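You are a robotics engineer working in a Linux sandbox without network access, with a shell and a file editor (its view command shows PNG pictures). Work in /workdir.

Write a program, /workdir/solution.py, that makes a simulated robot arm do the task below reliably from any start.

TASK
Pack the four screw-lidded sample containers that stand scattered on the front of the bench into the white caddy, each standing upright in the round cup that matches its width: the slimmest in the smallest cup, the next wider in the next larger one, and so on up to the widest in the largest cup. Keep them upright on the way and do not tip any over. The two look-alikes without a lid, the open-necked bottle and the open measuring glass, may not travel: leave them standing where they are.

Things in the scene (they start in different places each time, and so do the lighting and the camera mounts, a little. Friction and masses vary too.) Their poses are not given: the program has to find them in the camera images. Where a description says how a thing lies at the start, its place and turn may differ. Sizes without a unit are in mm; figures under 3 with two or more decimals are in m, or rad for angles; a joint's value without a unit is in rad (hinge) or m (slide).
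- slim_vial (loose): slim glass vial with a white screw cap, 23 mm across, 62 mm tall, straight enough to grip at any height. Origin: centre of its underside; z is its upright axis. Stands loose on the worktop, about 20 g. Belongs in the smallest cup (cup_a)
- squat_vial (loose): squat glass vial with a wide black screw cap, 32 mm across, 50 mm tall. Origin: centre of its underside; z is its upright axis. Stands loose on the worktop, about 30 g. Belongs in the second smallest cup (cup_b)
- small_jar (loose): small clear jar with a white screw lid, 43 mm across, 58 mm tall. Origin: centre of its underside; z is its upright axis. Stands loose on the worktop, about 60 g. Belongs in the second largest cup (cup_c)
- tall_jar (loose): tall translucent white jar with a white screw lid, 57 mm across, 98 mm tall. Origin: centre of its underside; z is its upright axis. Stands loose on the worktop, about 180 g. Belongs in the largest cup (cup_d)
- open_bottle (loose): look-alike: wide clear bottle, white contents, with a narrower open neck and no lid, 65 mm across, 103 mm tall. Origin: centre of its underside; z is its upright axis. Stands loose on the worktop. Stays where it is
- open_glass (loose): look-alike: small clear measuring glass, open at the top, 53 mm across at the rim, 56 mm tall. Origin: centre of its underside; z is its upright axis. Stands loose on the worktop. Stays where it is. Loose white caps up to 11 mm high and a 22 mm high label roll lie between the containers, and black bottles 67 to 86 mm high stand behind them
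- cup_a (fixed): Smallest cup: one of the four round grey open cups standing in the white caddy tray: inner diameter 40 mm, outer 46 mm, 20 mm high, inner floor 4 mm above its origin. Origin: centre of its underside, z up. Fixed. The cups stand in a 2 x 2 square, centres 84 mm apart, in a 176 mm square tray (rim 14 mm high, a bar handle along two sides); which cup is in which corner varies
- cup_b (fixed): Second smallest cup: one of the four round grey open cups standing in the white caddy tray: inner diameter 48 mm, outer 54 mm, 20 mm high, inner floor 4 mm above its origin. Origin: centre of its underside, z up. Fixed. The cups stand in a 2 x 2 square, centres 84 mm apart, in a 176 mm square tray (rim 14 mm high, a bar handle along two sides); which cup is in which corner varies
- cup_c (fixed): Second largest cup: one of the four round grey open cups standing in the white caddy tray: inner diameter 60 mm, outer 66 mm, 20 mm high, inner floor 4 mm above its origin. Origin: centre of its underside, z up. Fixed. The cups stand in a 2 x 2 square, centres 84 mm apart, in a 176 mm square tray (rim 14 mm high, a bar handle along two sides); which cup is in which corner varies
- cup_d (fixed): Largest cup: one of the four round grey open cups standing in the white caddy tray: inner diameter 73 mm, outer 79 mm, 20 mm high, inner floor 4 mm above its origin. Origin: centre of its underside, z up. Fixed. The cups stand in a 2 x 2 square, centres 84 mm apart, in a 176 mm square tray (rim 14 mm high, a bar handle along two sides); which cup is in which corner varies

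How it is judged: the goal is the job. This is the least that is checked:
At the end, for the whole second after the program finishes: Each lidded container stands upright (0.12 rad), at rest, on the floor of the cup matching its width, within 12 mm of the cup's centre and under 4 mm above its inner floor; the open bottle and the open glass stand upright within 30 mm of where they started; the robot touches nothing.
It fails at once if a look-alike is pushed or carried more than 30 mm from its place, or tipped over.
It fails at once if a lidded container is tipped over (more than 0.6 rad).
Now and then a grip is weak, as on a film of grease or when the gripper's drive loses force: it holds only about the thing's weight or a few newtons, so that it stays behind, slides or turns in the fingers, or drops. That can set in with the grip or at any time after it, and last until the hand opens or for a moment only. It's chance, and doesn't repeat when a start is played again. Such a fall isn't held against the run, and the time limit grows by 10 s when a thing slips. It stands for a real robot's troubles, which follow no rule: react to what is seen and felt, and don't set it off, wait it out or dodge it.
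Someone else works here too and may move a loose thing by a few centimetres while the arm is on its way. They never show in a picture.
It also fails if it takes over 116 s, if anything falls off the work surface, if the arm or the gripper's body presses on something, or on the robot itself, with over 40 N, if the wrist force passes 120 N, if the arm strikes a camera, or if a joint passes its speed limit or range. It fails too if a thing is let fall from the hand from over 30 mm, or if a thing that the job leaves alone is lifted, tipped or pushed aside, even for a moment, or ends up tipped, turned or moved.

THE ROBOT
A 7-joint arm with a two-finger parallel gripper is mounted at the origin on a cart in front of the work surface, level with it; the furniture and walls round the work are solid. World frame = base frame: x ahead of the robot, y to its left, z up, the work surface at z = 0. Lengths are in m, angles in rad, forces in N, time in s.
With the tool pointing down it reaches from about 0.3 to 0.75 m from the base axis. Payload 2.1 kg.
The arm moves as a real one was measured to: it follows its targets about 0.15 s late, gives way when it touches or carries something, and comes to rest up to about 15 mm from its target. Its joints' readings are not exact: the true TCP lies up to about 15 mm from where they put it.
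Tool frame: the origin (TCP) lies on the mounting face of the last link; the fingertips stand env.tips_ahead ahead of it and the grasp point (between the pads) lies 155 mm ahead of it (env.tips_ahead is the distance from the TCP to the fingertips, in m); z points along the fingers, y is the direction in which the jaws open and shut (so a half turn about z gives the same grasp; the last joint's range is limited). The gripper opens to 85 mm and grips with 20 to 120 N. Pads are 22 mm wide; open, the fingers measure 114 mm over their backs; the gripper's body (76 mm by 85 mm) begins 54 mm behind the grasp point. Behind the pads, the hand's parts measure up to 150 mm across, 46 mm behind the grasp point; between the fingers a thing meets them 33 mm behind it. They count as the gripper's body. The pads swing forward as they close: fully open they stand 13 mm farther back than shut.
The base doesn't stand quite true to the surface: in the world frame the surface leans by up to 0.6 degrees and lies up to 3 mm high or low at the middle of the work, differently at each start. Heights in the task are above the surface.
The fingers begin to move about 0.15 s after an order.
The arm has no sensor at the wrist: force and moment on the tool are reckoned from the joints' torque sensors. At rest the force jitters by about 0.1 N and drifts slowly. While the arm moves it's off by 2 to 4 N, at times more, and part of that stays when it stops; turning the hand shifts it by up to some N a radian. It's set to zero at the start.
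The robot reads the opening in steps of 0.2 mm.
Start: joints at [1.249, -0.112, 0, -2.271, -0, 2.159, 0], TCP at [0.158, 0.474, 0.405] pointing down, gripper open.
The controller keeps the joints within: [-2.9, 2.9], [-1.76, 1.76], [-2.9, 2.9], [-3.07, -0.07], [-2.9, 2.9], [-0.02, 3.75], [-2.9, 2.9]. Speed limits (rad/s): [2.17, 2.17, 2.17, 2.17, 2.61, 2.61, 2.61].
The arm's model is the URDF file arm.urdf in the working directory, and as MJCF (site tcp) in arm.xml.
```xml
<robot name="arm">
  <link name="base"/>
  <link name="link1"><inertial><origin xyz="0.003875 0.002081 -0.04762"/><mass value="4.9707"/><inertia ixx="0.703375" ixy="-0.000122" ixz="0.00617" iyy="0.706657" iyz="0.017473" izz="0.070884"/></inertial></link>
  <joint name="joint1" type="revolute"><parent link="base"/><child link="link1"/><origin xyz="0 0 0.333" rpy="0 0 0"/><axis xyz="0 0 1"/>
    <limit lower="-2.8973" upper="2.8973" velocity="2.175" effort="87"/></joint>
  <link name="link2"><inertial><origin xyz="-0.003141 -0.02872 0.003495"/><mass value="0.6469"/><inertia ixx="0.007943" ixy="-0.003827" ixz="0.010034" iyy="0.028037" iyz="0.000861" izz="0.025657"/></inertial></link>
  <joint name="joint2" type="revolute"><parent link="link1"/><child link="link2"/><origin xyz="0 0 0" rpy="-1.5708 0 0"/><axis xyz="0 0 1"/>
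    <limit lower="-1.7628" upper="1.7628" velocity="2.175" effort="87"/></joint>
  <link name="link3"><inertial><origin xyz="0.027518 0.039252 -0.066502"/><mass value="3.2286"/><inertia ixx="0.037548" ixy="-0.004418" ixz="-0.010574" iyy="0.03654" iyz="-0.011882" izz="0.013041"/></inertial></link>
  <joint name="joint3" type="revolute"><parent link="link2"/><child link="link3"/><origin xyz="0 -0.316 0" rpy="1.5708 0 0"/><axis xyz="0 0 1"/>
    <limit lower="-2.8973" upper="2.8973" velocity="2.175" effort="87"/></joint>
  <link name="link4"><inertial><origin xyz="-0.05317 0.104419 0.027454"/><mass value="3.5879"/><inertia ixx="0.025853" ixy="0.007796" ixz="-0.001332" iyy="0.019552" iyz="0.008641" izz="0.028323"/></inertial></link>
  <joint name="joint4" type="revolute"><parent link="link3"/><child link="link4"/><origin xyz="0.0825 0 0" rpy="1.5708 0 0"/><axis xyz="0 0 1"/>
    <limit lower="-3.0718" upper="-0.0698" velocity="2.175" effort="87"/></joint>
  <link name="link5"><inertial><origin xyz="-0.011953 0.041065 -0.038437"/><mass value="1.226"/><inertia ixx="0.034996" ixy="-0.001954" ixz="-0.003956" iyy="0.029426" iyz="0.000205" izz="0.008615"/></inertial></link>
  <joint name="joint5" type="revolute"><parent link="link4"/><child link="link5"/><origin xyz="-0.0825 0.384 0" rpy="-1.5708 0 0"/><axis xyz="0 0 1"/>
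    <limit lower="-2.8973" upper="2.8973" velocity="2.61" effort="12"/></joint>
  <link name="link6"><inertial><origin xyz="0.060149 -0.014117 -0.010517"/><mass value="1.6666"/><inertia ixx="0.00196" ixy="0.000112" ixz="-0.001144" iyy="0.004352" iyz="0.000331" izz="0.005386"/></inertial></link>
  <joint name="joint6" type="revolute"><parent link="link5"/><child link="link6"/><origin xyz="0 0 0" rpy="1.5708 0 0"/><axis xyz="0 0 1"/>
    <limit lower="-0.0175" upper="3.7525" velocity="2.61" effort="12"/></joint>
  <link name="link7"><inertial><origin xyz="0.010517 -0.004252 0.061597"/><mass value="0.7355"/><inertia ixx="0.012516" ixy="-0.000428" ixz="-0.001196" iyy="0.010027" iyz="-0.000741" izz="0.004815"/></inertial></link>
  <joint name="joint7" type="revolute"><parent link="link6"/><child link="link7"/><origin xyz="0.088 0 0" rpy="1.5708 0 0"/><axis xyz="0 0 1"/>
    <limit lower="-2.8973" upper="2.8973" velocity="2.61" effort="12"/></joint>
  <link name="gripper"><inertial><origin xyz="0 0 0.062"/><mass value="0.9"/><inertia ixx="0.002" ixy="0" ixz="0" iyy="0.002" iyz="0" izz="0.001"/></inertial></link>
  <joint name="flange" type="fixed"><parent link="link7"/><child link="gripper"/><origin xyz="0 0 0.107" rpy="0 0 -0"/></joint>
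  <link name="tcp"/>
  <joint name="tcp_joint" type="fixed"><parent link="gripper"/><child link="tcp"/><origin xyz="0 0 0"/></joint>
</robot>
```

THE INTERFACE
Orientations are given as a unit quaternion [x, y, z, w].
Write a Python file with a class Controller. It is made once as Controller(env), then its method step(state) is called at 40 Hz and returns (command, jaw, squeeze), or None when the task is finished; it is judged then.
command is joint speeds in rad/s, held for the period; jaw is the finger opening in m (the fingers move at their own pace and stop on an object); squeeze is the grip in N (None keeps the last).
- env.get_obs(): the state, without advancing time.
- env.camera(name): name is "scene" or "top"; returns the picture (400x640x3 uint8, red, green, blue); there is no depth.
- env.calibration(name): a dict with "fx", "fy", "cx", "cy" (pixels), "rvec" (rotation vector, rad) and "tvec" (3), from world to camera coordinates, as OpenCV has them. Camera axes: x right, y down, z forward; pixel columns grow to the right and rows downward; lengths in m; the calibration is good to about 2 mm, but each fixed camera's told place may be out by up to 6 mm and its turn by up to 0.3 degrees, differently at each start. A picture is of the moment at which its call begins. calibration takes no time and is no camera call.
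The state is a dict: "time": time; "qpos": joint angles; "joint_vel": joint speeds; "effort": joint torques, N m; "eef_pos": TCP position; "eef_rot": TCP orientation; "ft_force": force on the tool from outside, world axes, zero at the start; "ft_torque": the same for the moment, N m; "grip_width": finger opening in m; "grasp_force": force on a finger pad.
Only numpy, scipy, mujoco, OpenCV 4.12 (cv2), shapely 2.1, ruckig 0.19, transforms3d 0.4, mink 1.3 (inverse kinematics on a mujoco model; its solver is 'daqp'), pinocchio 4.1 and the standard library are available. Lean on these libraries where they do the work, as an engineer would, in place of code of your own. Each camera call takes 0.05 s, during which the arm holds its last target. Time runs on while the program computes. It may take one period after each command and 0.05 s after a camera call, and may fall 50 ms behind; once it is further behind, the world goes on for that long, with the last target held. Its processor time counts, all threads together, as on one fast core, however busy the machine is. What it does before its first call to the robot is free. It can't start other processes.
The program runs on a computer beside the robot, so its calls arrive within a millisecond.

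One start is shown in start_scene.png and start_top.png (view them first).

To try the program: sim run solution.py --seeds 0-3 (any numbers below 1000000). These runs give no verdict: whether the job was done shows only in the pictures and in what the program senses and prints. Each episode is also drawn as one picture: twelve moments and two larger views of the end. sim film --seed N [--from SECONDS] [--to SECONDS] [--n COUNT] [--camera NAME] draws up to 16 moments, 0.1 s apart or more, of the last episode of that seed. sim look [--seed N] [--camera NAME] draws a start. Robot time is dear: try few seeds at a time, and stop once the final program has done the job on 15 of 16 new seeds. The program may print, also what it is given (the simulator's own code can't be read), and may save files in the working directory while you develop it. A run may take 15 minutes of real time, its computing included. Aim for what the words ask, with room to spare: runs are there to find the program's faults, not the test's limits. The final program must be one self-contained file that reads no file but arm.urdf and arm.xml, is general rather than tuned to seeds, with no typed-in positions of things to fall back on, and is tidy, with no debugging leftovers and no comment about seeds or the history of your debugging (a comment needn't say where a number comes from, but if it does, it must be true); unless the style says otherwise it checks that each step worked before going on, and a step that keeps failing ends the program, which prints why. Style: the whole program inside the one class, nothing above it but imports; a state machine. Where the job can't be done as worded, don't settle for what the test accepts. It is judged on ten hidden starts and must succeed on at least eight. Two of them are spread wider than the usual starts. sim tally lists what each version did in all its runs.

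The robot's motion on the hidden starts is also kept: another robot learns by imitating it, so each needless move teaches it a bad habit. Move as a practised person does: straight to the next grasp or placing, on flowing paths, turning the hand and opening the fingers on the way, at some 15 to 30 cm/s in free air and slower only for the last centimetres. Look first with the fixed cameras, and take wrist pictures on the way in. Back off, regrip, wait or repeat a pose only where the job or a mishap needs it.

```bash
cd /workdir; ls -la; cat arm.xml; sim --help; nproc; python -V
```

View /workdir/start_scene.png

View /workdir/start_top.png

```text
total 628
drwxr-xr-x  3 agent agent   4096 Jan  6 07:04 .
drwxr-xr-x 23 root  root    4096 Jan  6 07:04 ..
-rw-r--r--  1 agent agent   3558 Jan  1  1970 arm.urdf
-rw-r--r--  1 agent agent   2530 Jan  1  1970 arm.xml
drwxr-xr-x  2 agent agent   4096 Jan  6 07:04 pics
-rw-r--r--  1 agent agent 282125 Jan  1  1970 start_scene.png
-rw-r--r--  1 agent agent 336492 Jan  1  1970 start_top.png
<mujoco model="arm">
  <compiler angle="radian" eulerseq="XYZ"/>
  <worldbody>
    <body name="link1" pos="0 0 0.333" euler="0 0 0">
      <joint name="joint1" axis="0 0 1" range="-2.8973 2.8973" armature="0.135"/>
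      <inertial pos="0.003875 0.002081 -0.04762" mass="4.9707" fullinertia="0.703375 0.706657 0.070884 -0.000122 0.00617 0.017473"/>
      <body name="link2" pos="0 0 0" euler="-1.5708 0 0">
        <joint name="joint2" axis="0 0 1" range="-1.7628 1.7628" armature="0.271"/>
        <inertial pos="-0.003141 -0.02872 0.003495" mass="0.6469" fullinertia="0.007943 0.028037 0.025657 -0.003827 0.010034 0.000861"/>
        <body name="link3" pos="0 -0.316 0" euler="1.5708 0 0">
          <joint name="joint3" axis="0 0 1" range="-2.8973 2.8973" armature="0.0984"/>
          <inertial pos="0.027518 0.039252 -0.066502" mass="3.2286" fullinertia="0.037548 0.03654 0.013041 -0.004418 -0.010574 -0.011882"/>
          <body name="link4" pos="0.0825 0 0" euler="1.5708 0 0">
            <joint name="joint4" axis="0 0 1" range="-3.0718 -0.0698" armature="0.0771"/>
            <inertial pos="-0.05317 0.104419 0.027454" mass="3.5879" fullinertia="0.025853 0.019552 0.028323 0.007796 -0.001332 0.008641"/>
            <body name="link5" pos="-0.0825 0.384 0" euler="-1.5708 0 0">
              <joint name="joint5" axis="0 0 1" range="-2.8973 2.8973" armature="0.0378"/>
              <inertial pos="-0.011953 0.041065 -0.038437" mass="1.226" fullinertia="0.034996 0.029426 0.008615 -0.001954 -0.003956 0.000205"/>
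              <body name="link6" pos="0 0 0" euler="1.5708 0 0">
                <joint name="joint6" axis="0 0 1" range="-0.0175 3.7525" armature="0.0402"/>
                <inertial pos="0.060149 -0.014117 -0.010517" mass="1.6666" fullinertia="0.00196 0.004352 0.005386 0.000112 -0.001144 0.000331"/>
                <body name="link7" pos="0.088 0 0" euler="1.5708 0 0">
                  <joint name="joint7" axis="0 0 1" range="-2.8973 2.8973" armature="0.0228"/>
                  <inertial pos="0.010517 -0.004252 0.061597" mass="0.7355" fullinertia="0.012516 0.010027 0.004815 -0.000428 -0.001196 -0.000741"/>
                  <body name="gripper" pos="0 0 0.107" euler="0 0 -0">
                    <inertial pos="0 0 0.062" mass="0.9" diaginertia="0.002 0.002 0.001"/>
                    <site name="tcp" pos="0 0 0"/>
                  </body>
                </body>
              </body>
            </body>
          </body>
        </body>
      </body>
    </body>
  </worldbody>
</mujoco>usage: sim [-h] {run,look,film,tally} ...

positional arguments:
  {run,look,film,tally}

options:
  -h, --help            show this help message and exit
4
Python 3.13.15
```

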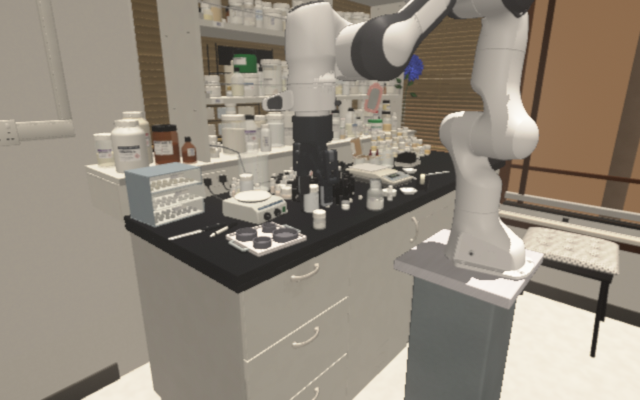

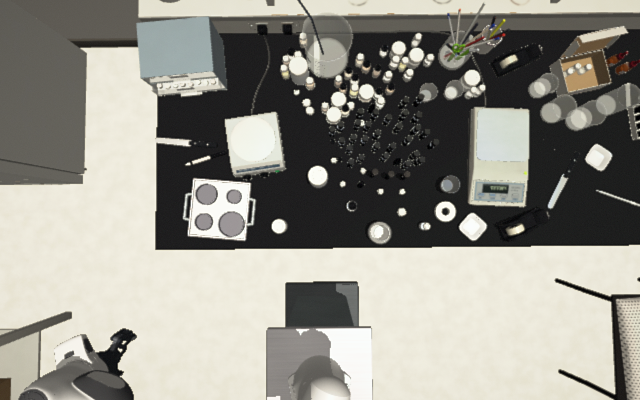

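```bash
cd /workdir; for c in run look film tally; do sim $c --help; done; ls pics; sim tally; python -c "
import cv2
for n in ['top','scene']:
    im=cv2.imread(f'start_{n}.png')
    c=im[120:270,160:520] if n=='top' else im[140:270,200:460]
    cv2.imwrite(f'/tmp/z_{n}.png',cv2.resize(c,None,fx=4.5,fy=4.5,interpolation=cv2.INTER_CUBIC))
"
```

View /tmp/z_top.png

View /tmp/z_scene.png

```text
usage: sim run [-h] [--seeds SEEDS] [--film] program

positional arguments:
  program

options:
  -h, --help     show this help message and exit
  --seeds SEEDS
  --film
usage: sim look [-h] [--seed SEED] [--camera CAMERA]

options:
  -h, --help       show this help message and exit
  --seed SEED
  --camera CAMERA
usage: sim film [-h] [--seed SEED] [--from START] [--to STOP] [--n N]
                [--camera CAMERA]

options:
  -h, --help       show this help message and exit
  --seed SEED
  --from START
  --to STOP
  --n N
  --camera CAMERA
usage: sim tally [-h] [program]

positional arguments:
  program

options:
  -h, --help  show this help message and exit
no runs yet
```

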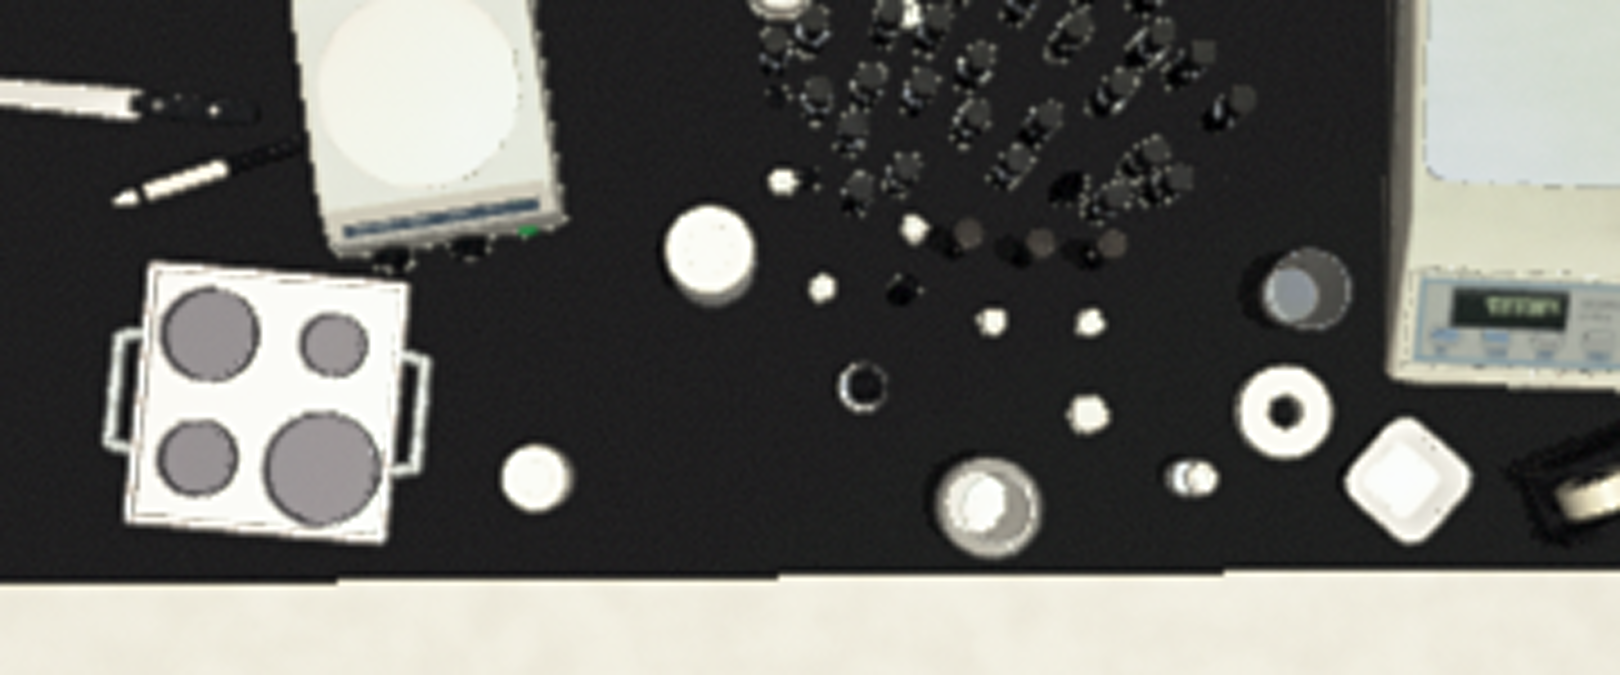

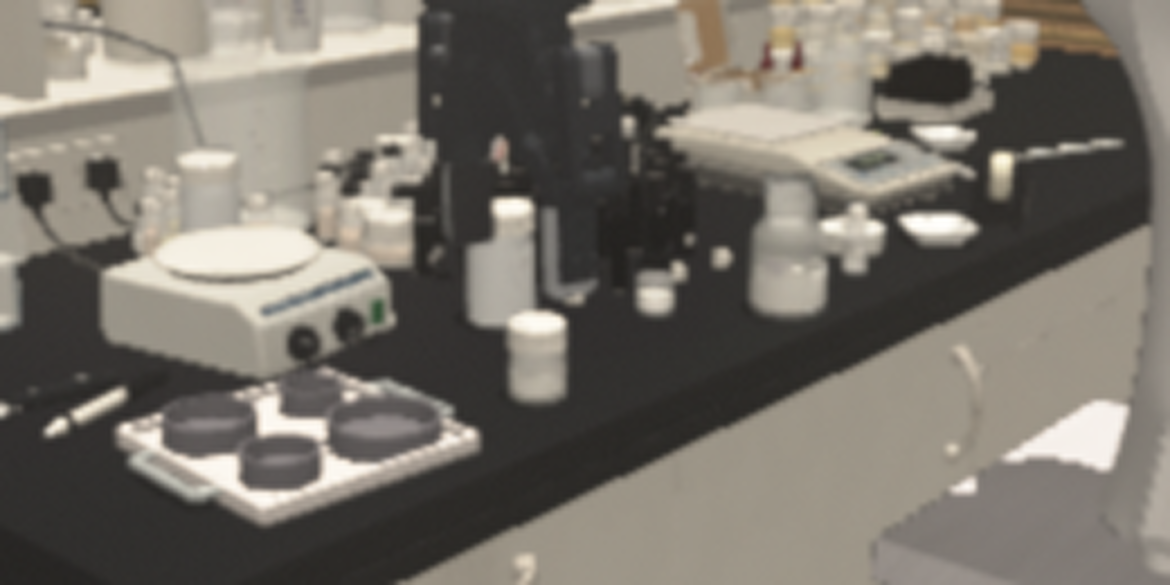

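```bash
cd /workdir; mkdir -p data; cat > probe.py <<'E'
import numpy as np, cv2, pickle, time, os, glob
class Controller:
    def __init__(s, env):
        s.env=env
        d={}
        for n in ['top','scene']:
            d[n]=env.camera(n); d['c'+n]=env.calibration(n)
        d['obs']=env.get_obs()
        print([a for a in dir(env) if not a.startswith('_')], env.tips_ahead, d['ctop'], d['cscene'], d['obs'])
        k=len(glob.glob('/workdir/data/s*.pkl'))
        pickle.dump(d,open(f'/workdir/data/s{time.time_ns()}.pkl','wb'))
    def step(s,st): return None
E
time sim run probe.py --seeds 0-1; ls data pics; time sim look --seed 2; ls . pics
```

```text
seed 0: ran (1.4 s)
  peaks (forces smoothed over 0.04 s; joint_speed as a share of its limit): {'wrist_N': 0.04, 'joint_speed': 0.0}
  printed:
    ['MotionError', 'calibration', 'camera', 'get_obs', 'tips_ahead'] 0.1734 {'fx': 436.6606487059482, 'fy': 436.6606487059482, 'cx': 325.61562521421826, 'cy': 193.61389707470076, 'rvec': array([ 2.18510365, -2.17956587,  0.07514812]), 'tvec': array([-0.0142806 ,  0.57678772,  1.31511181])} {'fx': 375.3753024016043, 'fy': 375.3753024016043, 'cx': 322.0683095450568, 'cy': 197.8434972946958, 'rvec': array([ 0.73480829, -2.10731762,  1.54223769]), 'tvec': array([0.38797127, 0.13400513, 1.03697665])} {'time': 0.1, 'qpos': array([ 1.24900140e+00, -1.09945141e-01, -5.51633653e-06, -2.27060035e+00,
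           -1.83828239e-05,  2.15927423e+00, -7.20693162e-06]), 'joint_vel': array([ 2.80873061e-05, -1.26716268e-04, -8.85071317e-04, -5.80806585e-06,
            3.65381026e-04, -3.41932800e-04,  2.86384920e-04]), 'effort': array([-2.25586398e-02, -2.66633575e+01, -1.46249123e-01,  2.25470939e+01,
            5.87062882e-01,  2.47864208e+00, -5.53197026e-02]), 'eef_pos': array([0.15819608, 0.47450693, 0.4039843 ]), 'eef_rot': array([ 8.11251474e-01,  5.84696989e-01, -5.55874999e-04,  4.09674529e-04]), 'ft_force': array([ 0.01053386, -0.05035017,  0.04317155]), 'ft_torque': array([-2.27080904e-03, -8.02164234e-03,  4.59267280e-05]), 'grasp_force': 0.0, 'grip_width': 0.085462}
seed 1: ran (1.4 s)
  peaks (forces smoothed over 0.04 s; joint_speed as a share of its limit): {'wrist_N': 0.04, 'joint_speed': 0.0}
  printed:
    ['MotionError', 'calibration', 'camera', 'get_obs', 'tips_ahead'] 0.1734 {'fx': 436.6606487059482, 'fy': 436.6606487059482, 'cx': 325.61562521421826, 'cy': 193.61389707470076, 'rvec': array([ 2.18321718, -2.22536945,  0.05175944]), 'tvec': array([-0.01986275,  0.54437762,  1.32588672])} {'fx': 375.3753024016043, 'fy': 375.3753024016043, 'cx': 322.0683095450568, 'cy': 197.8434972946958, 'rvec': array([ 0.79242923, -2.09447992,  1.54482403]), 'tvec': array([0.43145276, 0.1447802 , 1.0327483 ])} {'time': 0.1, 'qpos': array([ 1.24900097e+00, -1.09918355e-01,  1.02531640e-05, -2.27056495e+00,
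            1.58114216e-06,  2.15923513e+00,  7.80246312e-06]), 'joint_vel': array([-8.73835306e-04, -8.26420370e-04,  3.81806044e-05,  8.58564871e-04,
           -7.60132854e-04,  7.57346147e-04,  9.05882101e-04]), 'effort': array([ -0.2084966 , -26.45982193,  -0.34409442,  22.63522658,
             0.57307206,   2.49818434,  -0.06330002]), 'eef_pos': array([0.15819007, 0.47451593, 0.40398349]), 'eef_rot': array([ 8.11254640e-01,  5.84692578e-01, -5.72583708e-04,  4.12566317e-04]), 'ft_force': array([ 0.06824192, -0.00820496,  0.01271555]), 'ft_torque': array([ 0.00920606,  0.00556142, -0.0023228 ]), 'grasp_force': 0.0, 'grip_width': 0.085462}
2 run
data:
s1799219080239021746.pkl
s1799219080297963292.pkl

pics:
picture: /workdir/pics/look_1.png
.:
arm.urdf
arm.xml
data
pics
probe.py
start_scene.png
start_top.png

pics:
look_1.png

real	0m7.015s
user	0m0.031s
sys	0m0.004s

real	0m2.845s
user	0m0.028s
sys	0m0.004s
```

```bash
cd /workdir; ls -R run* pics . | head -30; python -c "
import cv2;print(cv2.imread('pics/look_1.png').shape)"; sim look --seed 2 --camera top; sim look --seed 2 --camera wrist; sim tally
```

View /workdir/pics/look_1.png

```text
.:
arm.urdf
arm.xml
data
pics
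probe.py
start_scene.png
start_top.png

./data:
s1799219080239021746.pkl
s1799219080297963292.pkl

./pics:
look_1.png

pics:
look_1.png
(400, 640, 3)
picture: /workdir/pics/look_2.png
version 1, probe.py: 2 runs, on seeds 0-1; peak wrist force 0 N, highest fall 0 mm, largest shift of a thing to be left alone 0 mm
The program as it stands hasn't run.
ls: cannot access 'run*': No such file or directory
refused: cameras: scene, top
```

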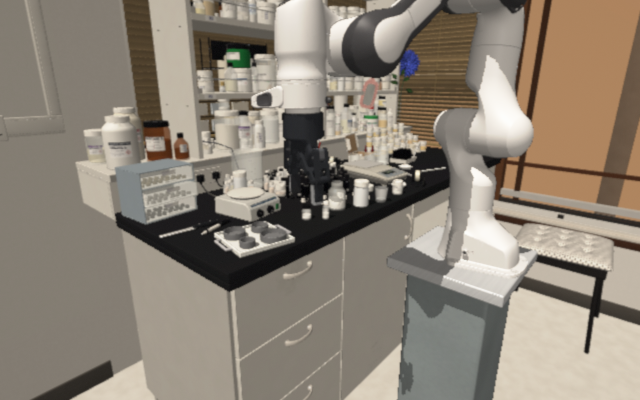

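```bash
cd /workdir; mkdir -p looks; for s in $(seq 0 23); do for c in top scene; do p=$(sim look --seed $s --camera $c | awk '{print $2}'); mv $p looks/${c}_$s.png; done; done
cat > mont.py <<'E'
import cv2,numpy as np,sys
def mont(ims,cols):
    while len(ims)%cols: ims.append(np.zeros_like(ims[0]))
    return np.vstack([np.hstack(ims[i:i+cols]) for i in range(0,len(ims),cols)])
if __name__=='__main__':
  for k in range(2):
    cv2.imwrite(f'/tmp/m{k}.png',mont([cv2.resize(cv2.imread(f'looks/top_{s}.png')[115:275,150:530],None,fx=1.7,fy=1.7,interpolation=cv2.INTER_CUBIC) for s in range(k*12,k*12+12)],3))
  cv2.imwrite(f'/tmp/m2.png',mont([cv2.resize(cv2.imread(f'looks/scene_{s}.png')[140:280,190:460],None,fx=2.4,fy=2.4,interpolation=cv2.INTER_CUBIC) for s in range(12)],3))
E
python mont.py; python -c "
import pickle,glob,cv2,numpy as np
for f in sorted(glob.glob('data/*.pkl')):
    d=pickle.load(open(f,'rb'))
    for c in ['ctop','cscene']:
        R=cv2.Rodrigues(d[c]['rvec'])[0]; print(c,-R.T@d[c]['tvec'],R[2])
    for s in (0,1): print(np.abs(d['top'][...,::-1].astype(int)-cv2.imread(f'looks/top_{s}.png')).mean())
"
```

View /tmp/m0.png

View /tmp/m1.png

View /tmp/m2.png

```text
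ctop [ 0.49022929 -0.02075633  1.34683389] [ 0.04014389 -0.00711478 -0.99916858]
cscene [-0.299443    0.99377663  0.44319718] [ 0.6310263  -0.71709752 -0.29593404]
40.10256770833333
0.0
ctop [ 0.47953778 -0.01833682  1.35355619] [ 0.07281145  0.0041313  -0.99733717]
cscene [-0.31918042  0.97270449  0.44245847] [ 0.61702204 -0.73063596 -0.2923267 ]
0.0
40.10256770833333
```

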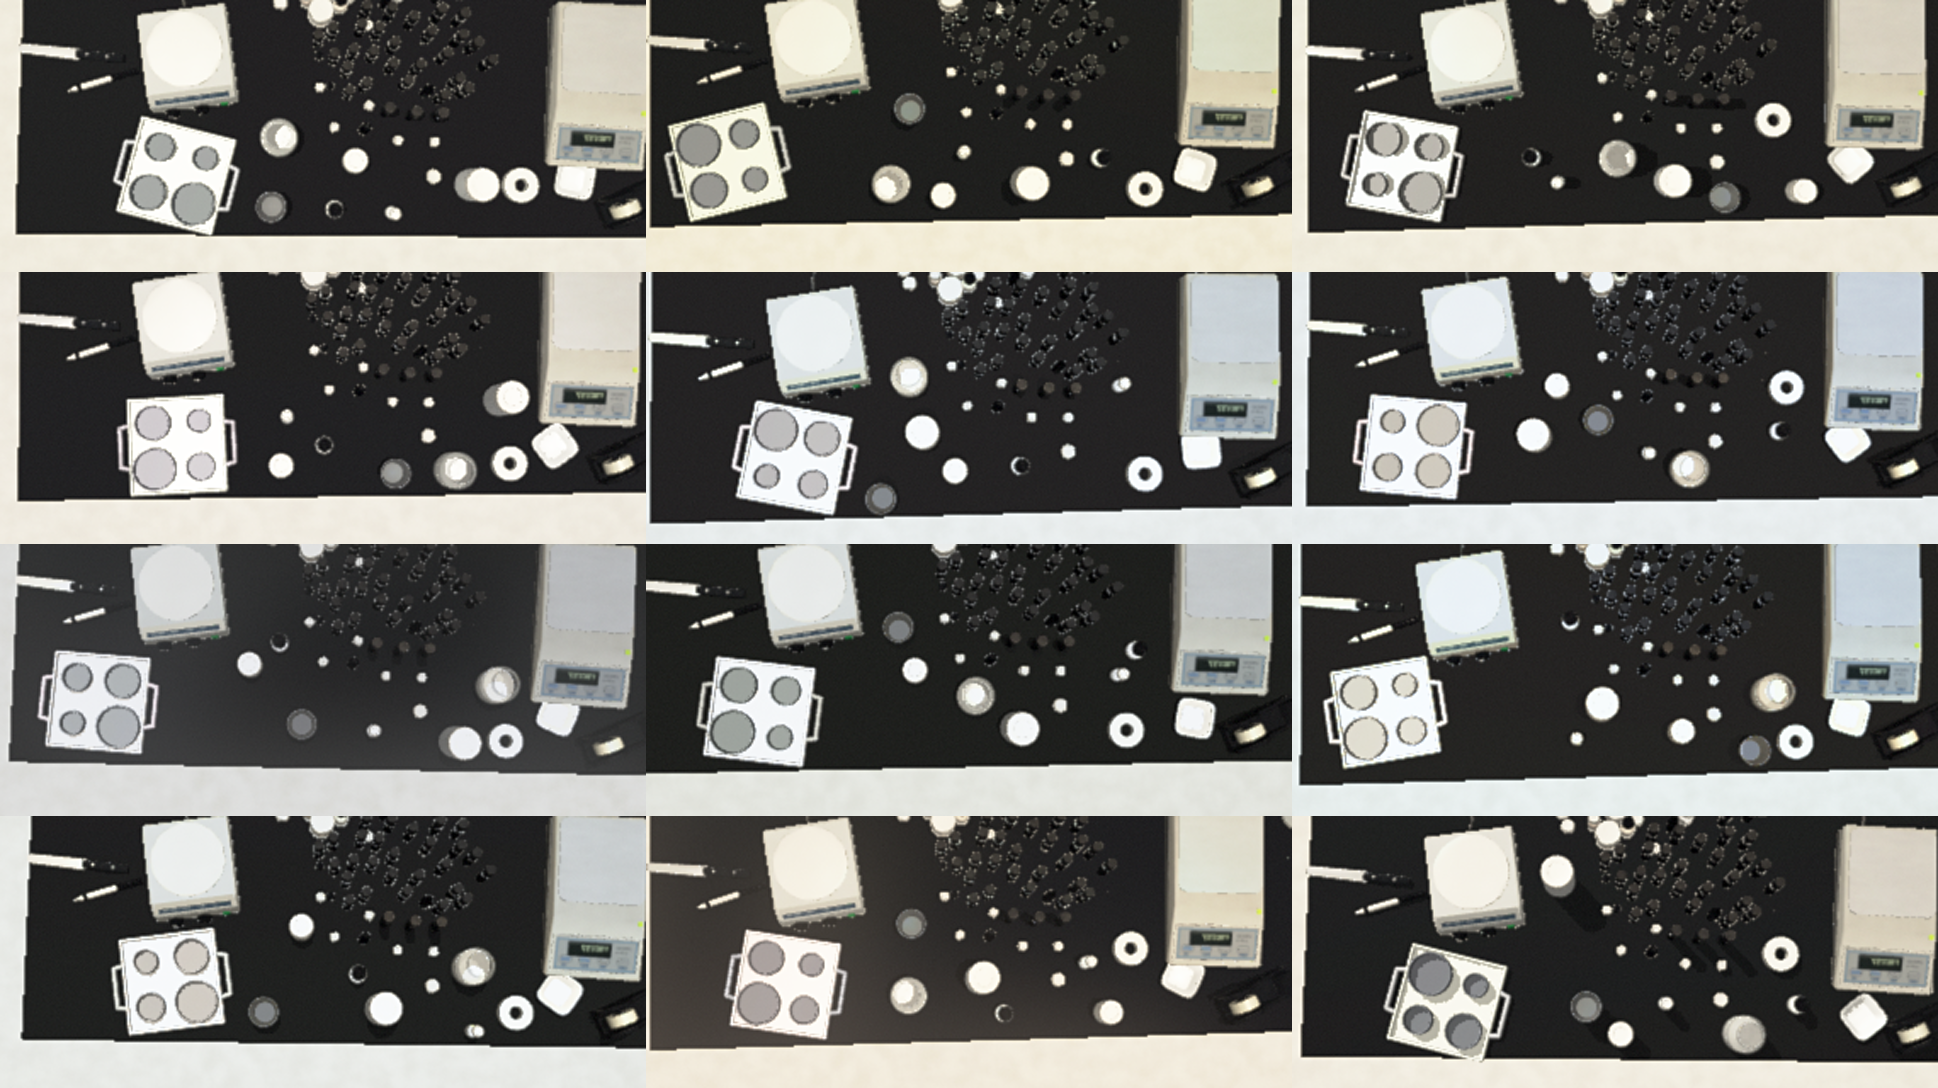

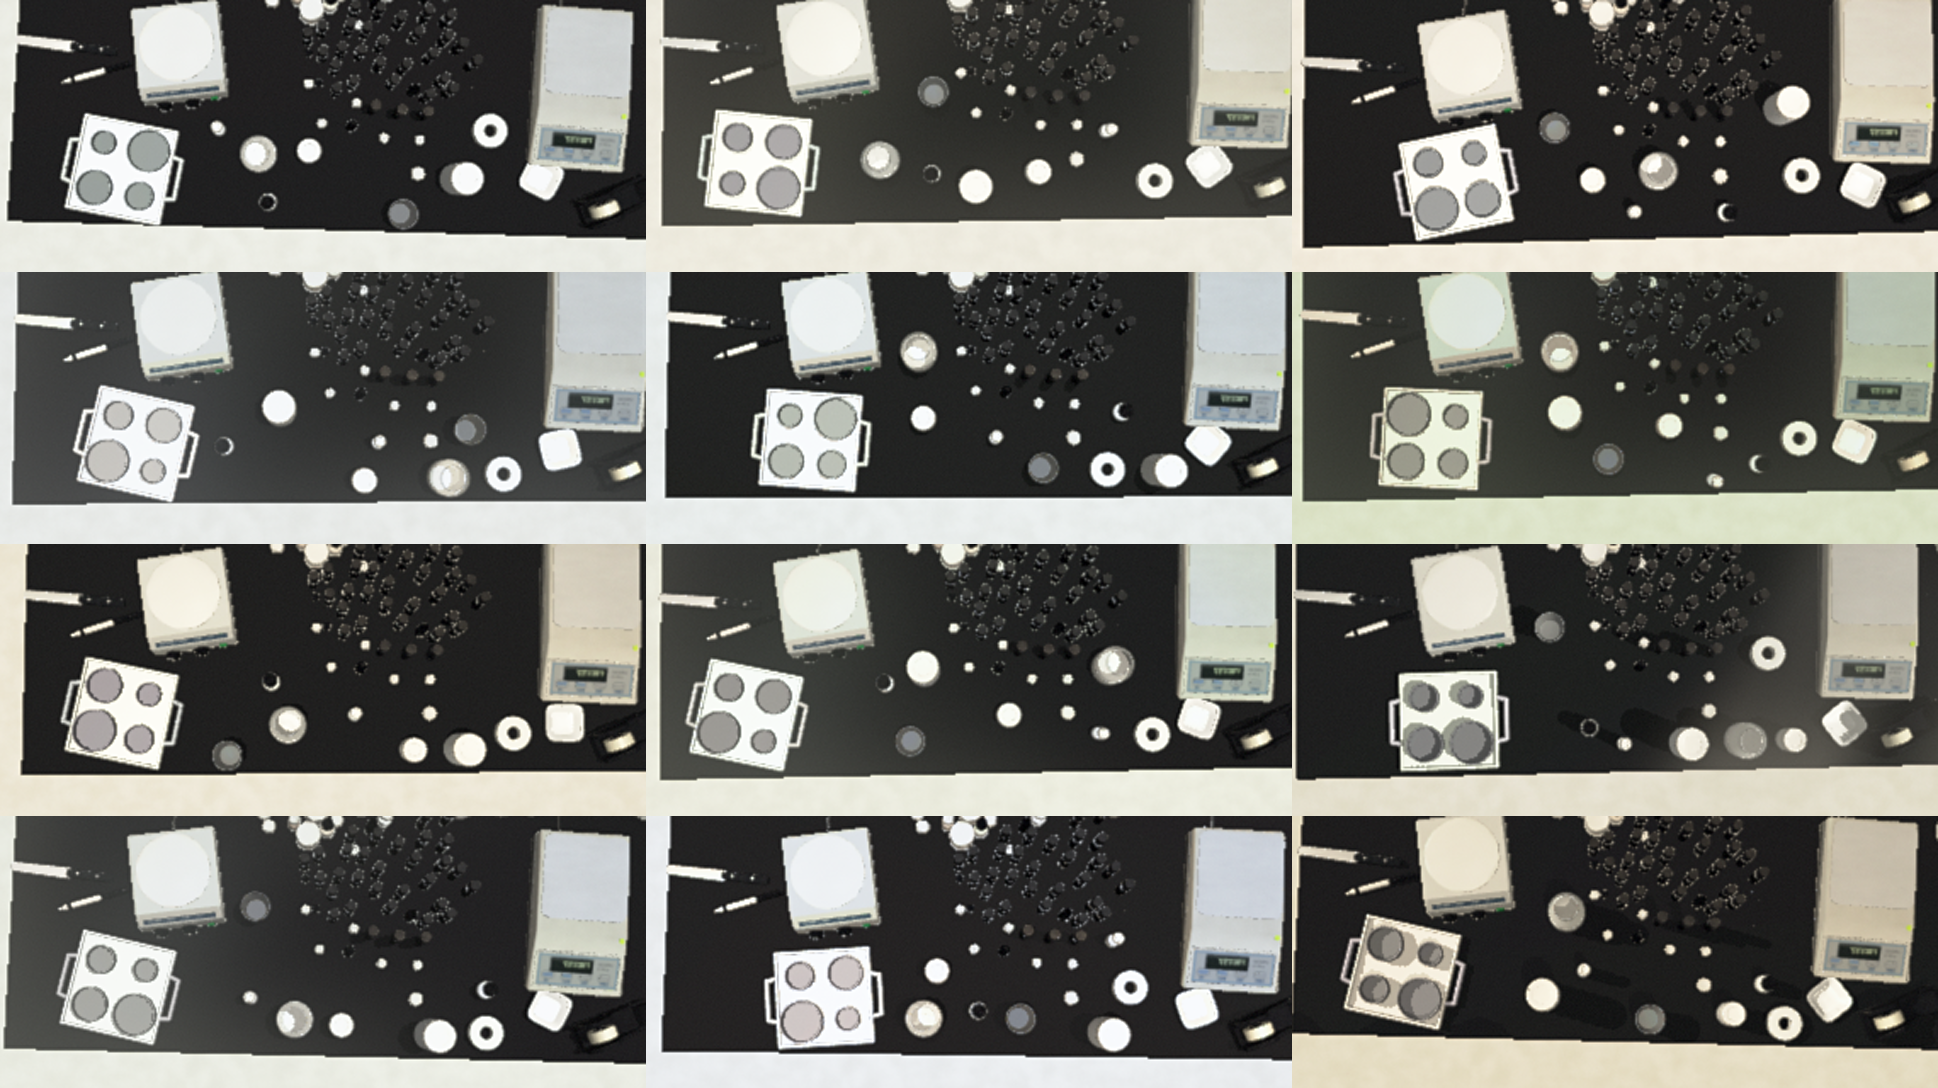

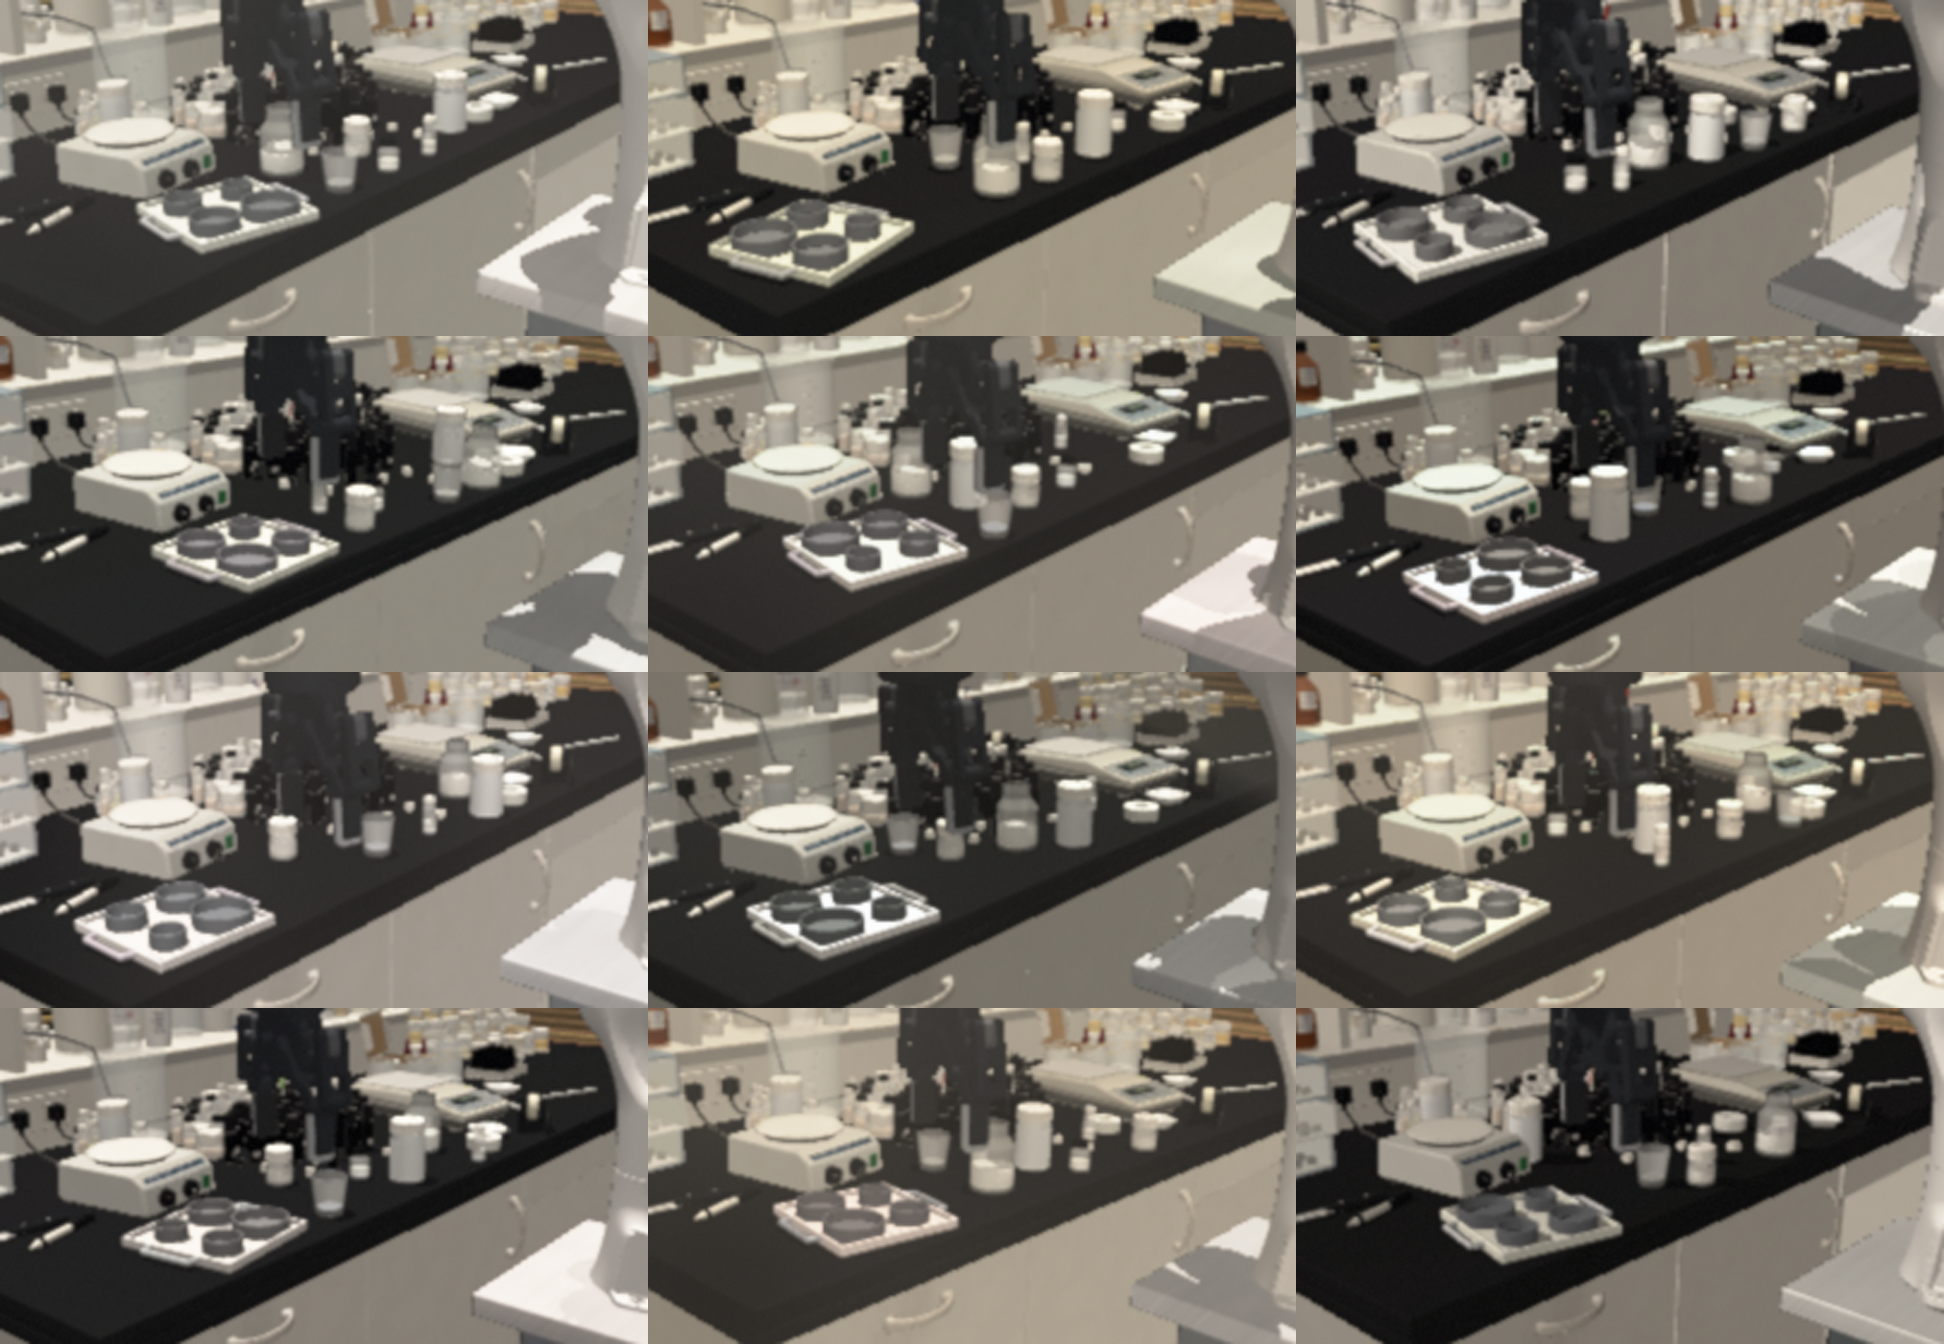

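```bash
cd /workdir; cat > kin.py <<'E'
import numpy as np, mujoco, cv2
from scipy.spatial.transform import Rotation as Rot
m=mujoco.MjModel.from_xml_path('/workdir/arm.xml'); d=mujoco.MjData(m)
def fk(q):
    d.qpos[:]=q; mujoco.mj_kinematics(m,d); return d.site_xpos[0].copy(), d.site_xmat[0].reshape(3,3).copy()
def jac(q):
    fk(q); mujoco.mj_comPos(m,d); J=np.zeros((6,7)); mujoco.mj_jacSite(m,d,J[:3],J[3:],0); return J
def down(yaw): 
    c,s=np.cos(yaw),np.sin(yaw); return np.array([[c,s,0],[s,-c,0],[0,0,-1.]])
def ik(p,R,q):
    q=q.copy(); free=[0,1,3,4,5,6]
    for i in range(30):
        pp,RR=fk(q); e=np.r_[p-pp,Rot.from_matrix(R@RR.T).as_rotvec()]
        if np.abs(e).max()<1e-6: break
        q[free]+=np.clip(np.linalg.solve(jac(q)[:,free],e),-.3,.3)
    return q
class Cam:
    def __init__(s,c):
        s.R=cv2.Rodrigues(np.array(c['rvec'],float))[0]; s.t=np.array(c['tvec']); s.f=c['fx']; s.c=np.array([c['cx'],c['cy']]); s.C=-s.R.T@s.t
    def proj(s,P):
        X=np.asarray(P)@s.R.T+s.t; return X[...,:2]/X[...,2:]*s.f+s.c
    def back(s,uv,z):
        uv=np.asarray(uv,float); r=np.concatenate([(uv-s.c)/s.f,np.ones(uv.shape[:-1]+(1,))],-1)@s.R
        return s.C+r*((z-s.C[2])/r[...,2])[...,None]
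E
cat > probe2.py <<'E'
import numpy as np, cv2, pickle, time, sys, mujoco
from scipy.spatial.transform import Rotation as Rot
E
sed -n '3,15p' kin.py >> probe2.py
cat >> probe2.py <<'E'
class Controller:
    def __init__(s, env):
        s.env=env; s.D={'shots':[],'log':[]}
        for n in ['top','scene']: s.D['c'+n]=env.calibration(n)
        s.st=env.get_obs(); s.qc=np.array([1.249,-0.112,0,-2.271,0,2.159,0]); s.g=s.run(); s.jaw=0.085
    def shot(s):
        o={}
        for n in ['top','scene']:
            o['o'+n]=s.env.get_obs(); o[n]=s.env.camera(n)
        s.D['shots'].append(o)
    def go(s,p,yaw,T,wait=0.6):
        q1=ik(np.array(p),down(yaw),s.qc); q0=s.qc.copy(); n=int(T*40)
        for i in range(1,n+1):
            u=i/n; q=q0+(q1-q0)*(10*u**3-15*u**4+6*u**5); v=(q-s.qc)*40; s.qc=q; yield v
        for i in range(int(wait*40)): yield np.zeros(7)
    def run(s):
        s.shot()
        for y in [0.65,0.05,-0.55,-1.15]:
            yield from s.go([0.158,0.474,0.405],y,0.7,0.4); s.shot()
        for p,y,T in [([.25,.40,.33],-.7,1.2),([.42,.3,.30],-.7,1.5),([.42,.3,.30],.8,1.3),([.44,0.1,.30],.8,1.5),([.44,0.1,.30],0,1),([.44,0.1,.30],-.8,1),([.44,-0.1,.30],-.8,1.3),([.42,-0.3,.30],-.8,1.3),([.42,-0.3,.30],0.,1.)]:
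            yield from s.go(p,y,T); s.shot()
        for dx in [.002,.004,.006,.004,.002,0]:
            yield from s.go([.42+dx,-0.3+dx,.30],0.,.3,.4)
        s.jaw=0.0
        for i in range(50): yield np.zeros(7)
        s.shot(); s.jaw=0.085
        for i in range(50): yield np.zeros(7)
        pickle.dump(s.D,open(f'/workdir/data/m{time.time_ns()}.pkl','wb'))
    def step(s,st):
        s.st=st; s.D['log'].append((st,s.qc.copy(),s.jaw))
        v=next(s.g,None)
        return None if v is None else (v,s.jaw,40)
E
time sim run probe2.py --seeds 0; ls data pics
```

```text
seed 0: stopped at 0.10 s: the program stopped with an error, or used up its computing time (0.1 s)
  peaks (forces smoothed over 0.04 s; joint_speed as a share of its limit): {'wrist_N': 0.03, 'joint_speed': 0.0}
  printed:
    Traceback (most recent call last):
      File "/workdir/probe2.py", line 46, in step
        v=next(s.g,None)
      File "/workdir/probe2.py", line 34, in run
        yield from s.go([0.158,0.474,0.405],y,0.7,0.4); s.shot()
        ^^^^^^^^^^^^^^^^^^^^^^^^^^^^^^^^^^^^^^^^^^^^^^
      File "/workdir/probe2.py", line 29, in go
        u=i/n; q=q0+(q1-q0)*(10*u**3-15*u**4+6*u**5); v=(q-s.qc)*40; s.qc=q; yield v
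                     ~~^~~
    TypeError: unsupported operand type(s) for -: 'NoneType' and 'float'
1 run
data:
s1799219080239021746.pkl
s1799219080297963292.pkl

pics:
look_1.png
look_2.png

real	0m3.447s
user	0m0.029s
sys	0m0.004s
```

```bash
cd /workdir; sed -i 's/^class Controller:/    return q\nclass Controller:/' probe2.py; time sim run probe2.py --seeds 0; ls data pics
```

```text
seed 0: ran (30.4 s)
  peaks (forces smoothed over 0.04 s; joint_speed as a share of its limit): {'wrist_N': 1.39, 'joint_speed': 0.79}
seed 0 drawn, picture: /workdir/pics/film_4_0.png
1 run
data:
m1799219339676778742.pkl
s1799219080239021746.pkl
s1799219080297963292.pkl

pics:
film_4_0.png
look_1.png
look_2.png

real	0m37.792s
user	0m0.030s
sys	0m0.000s
```

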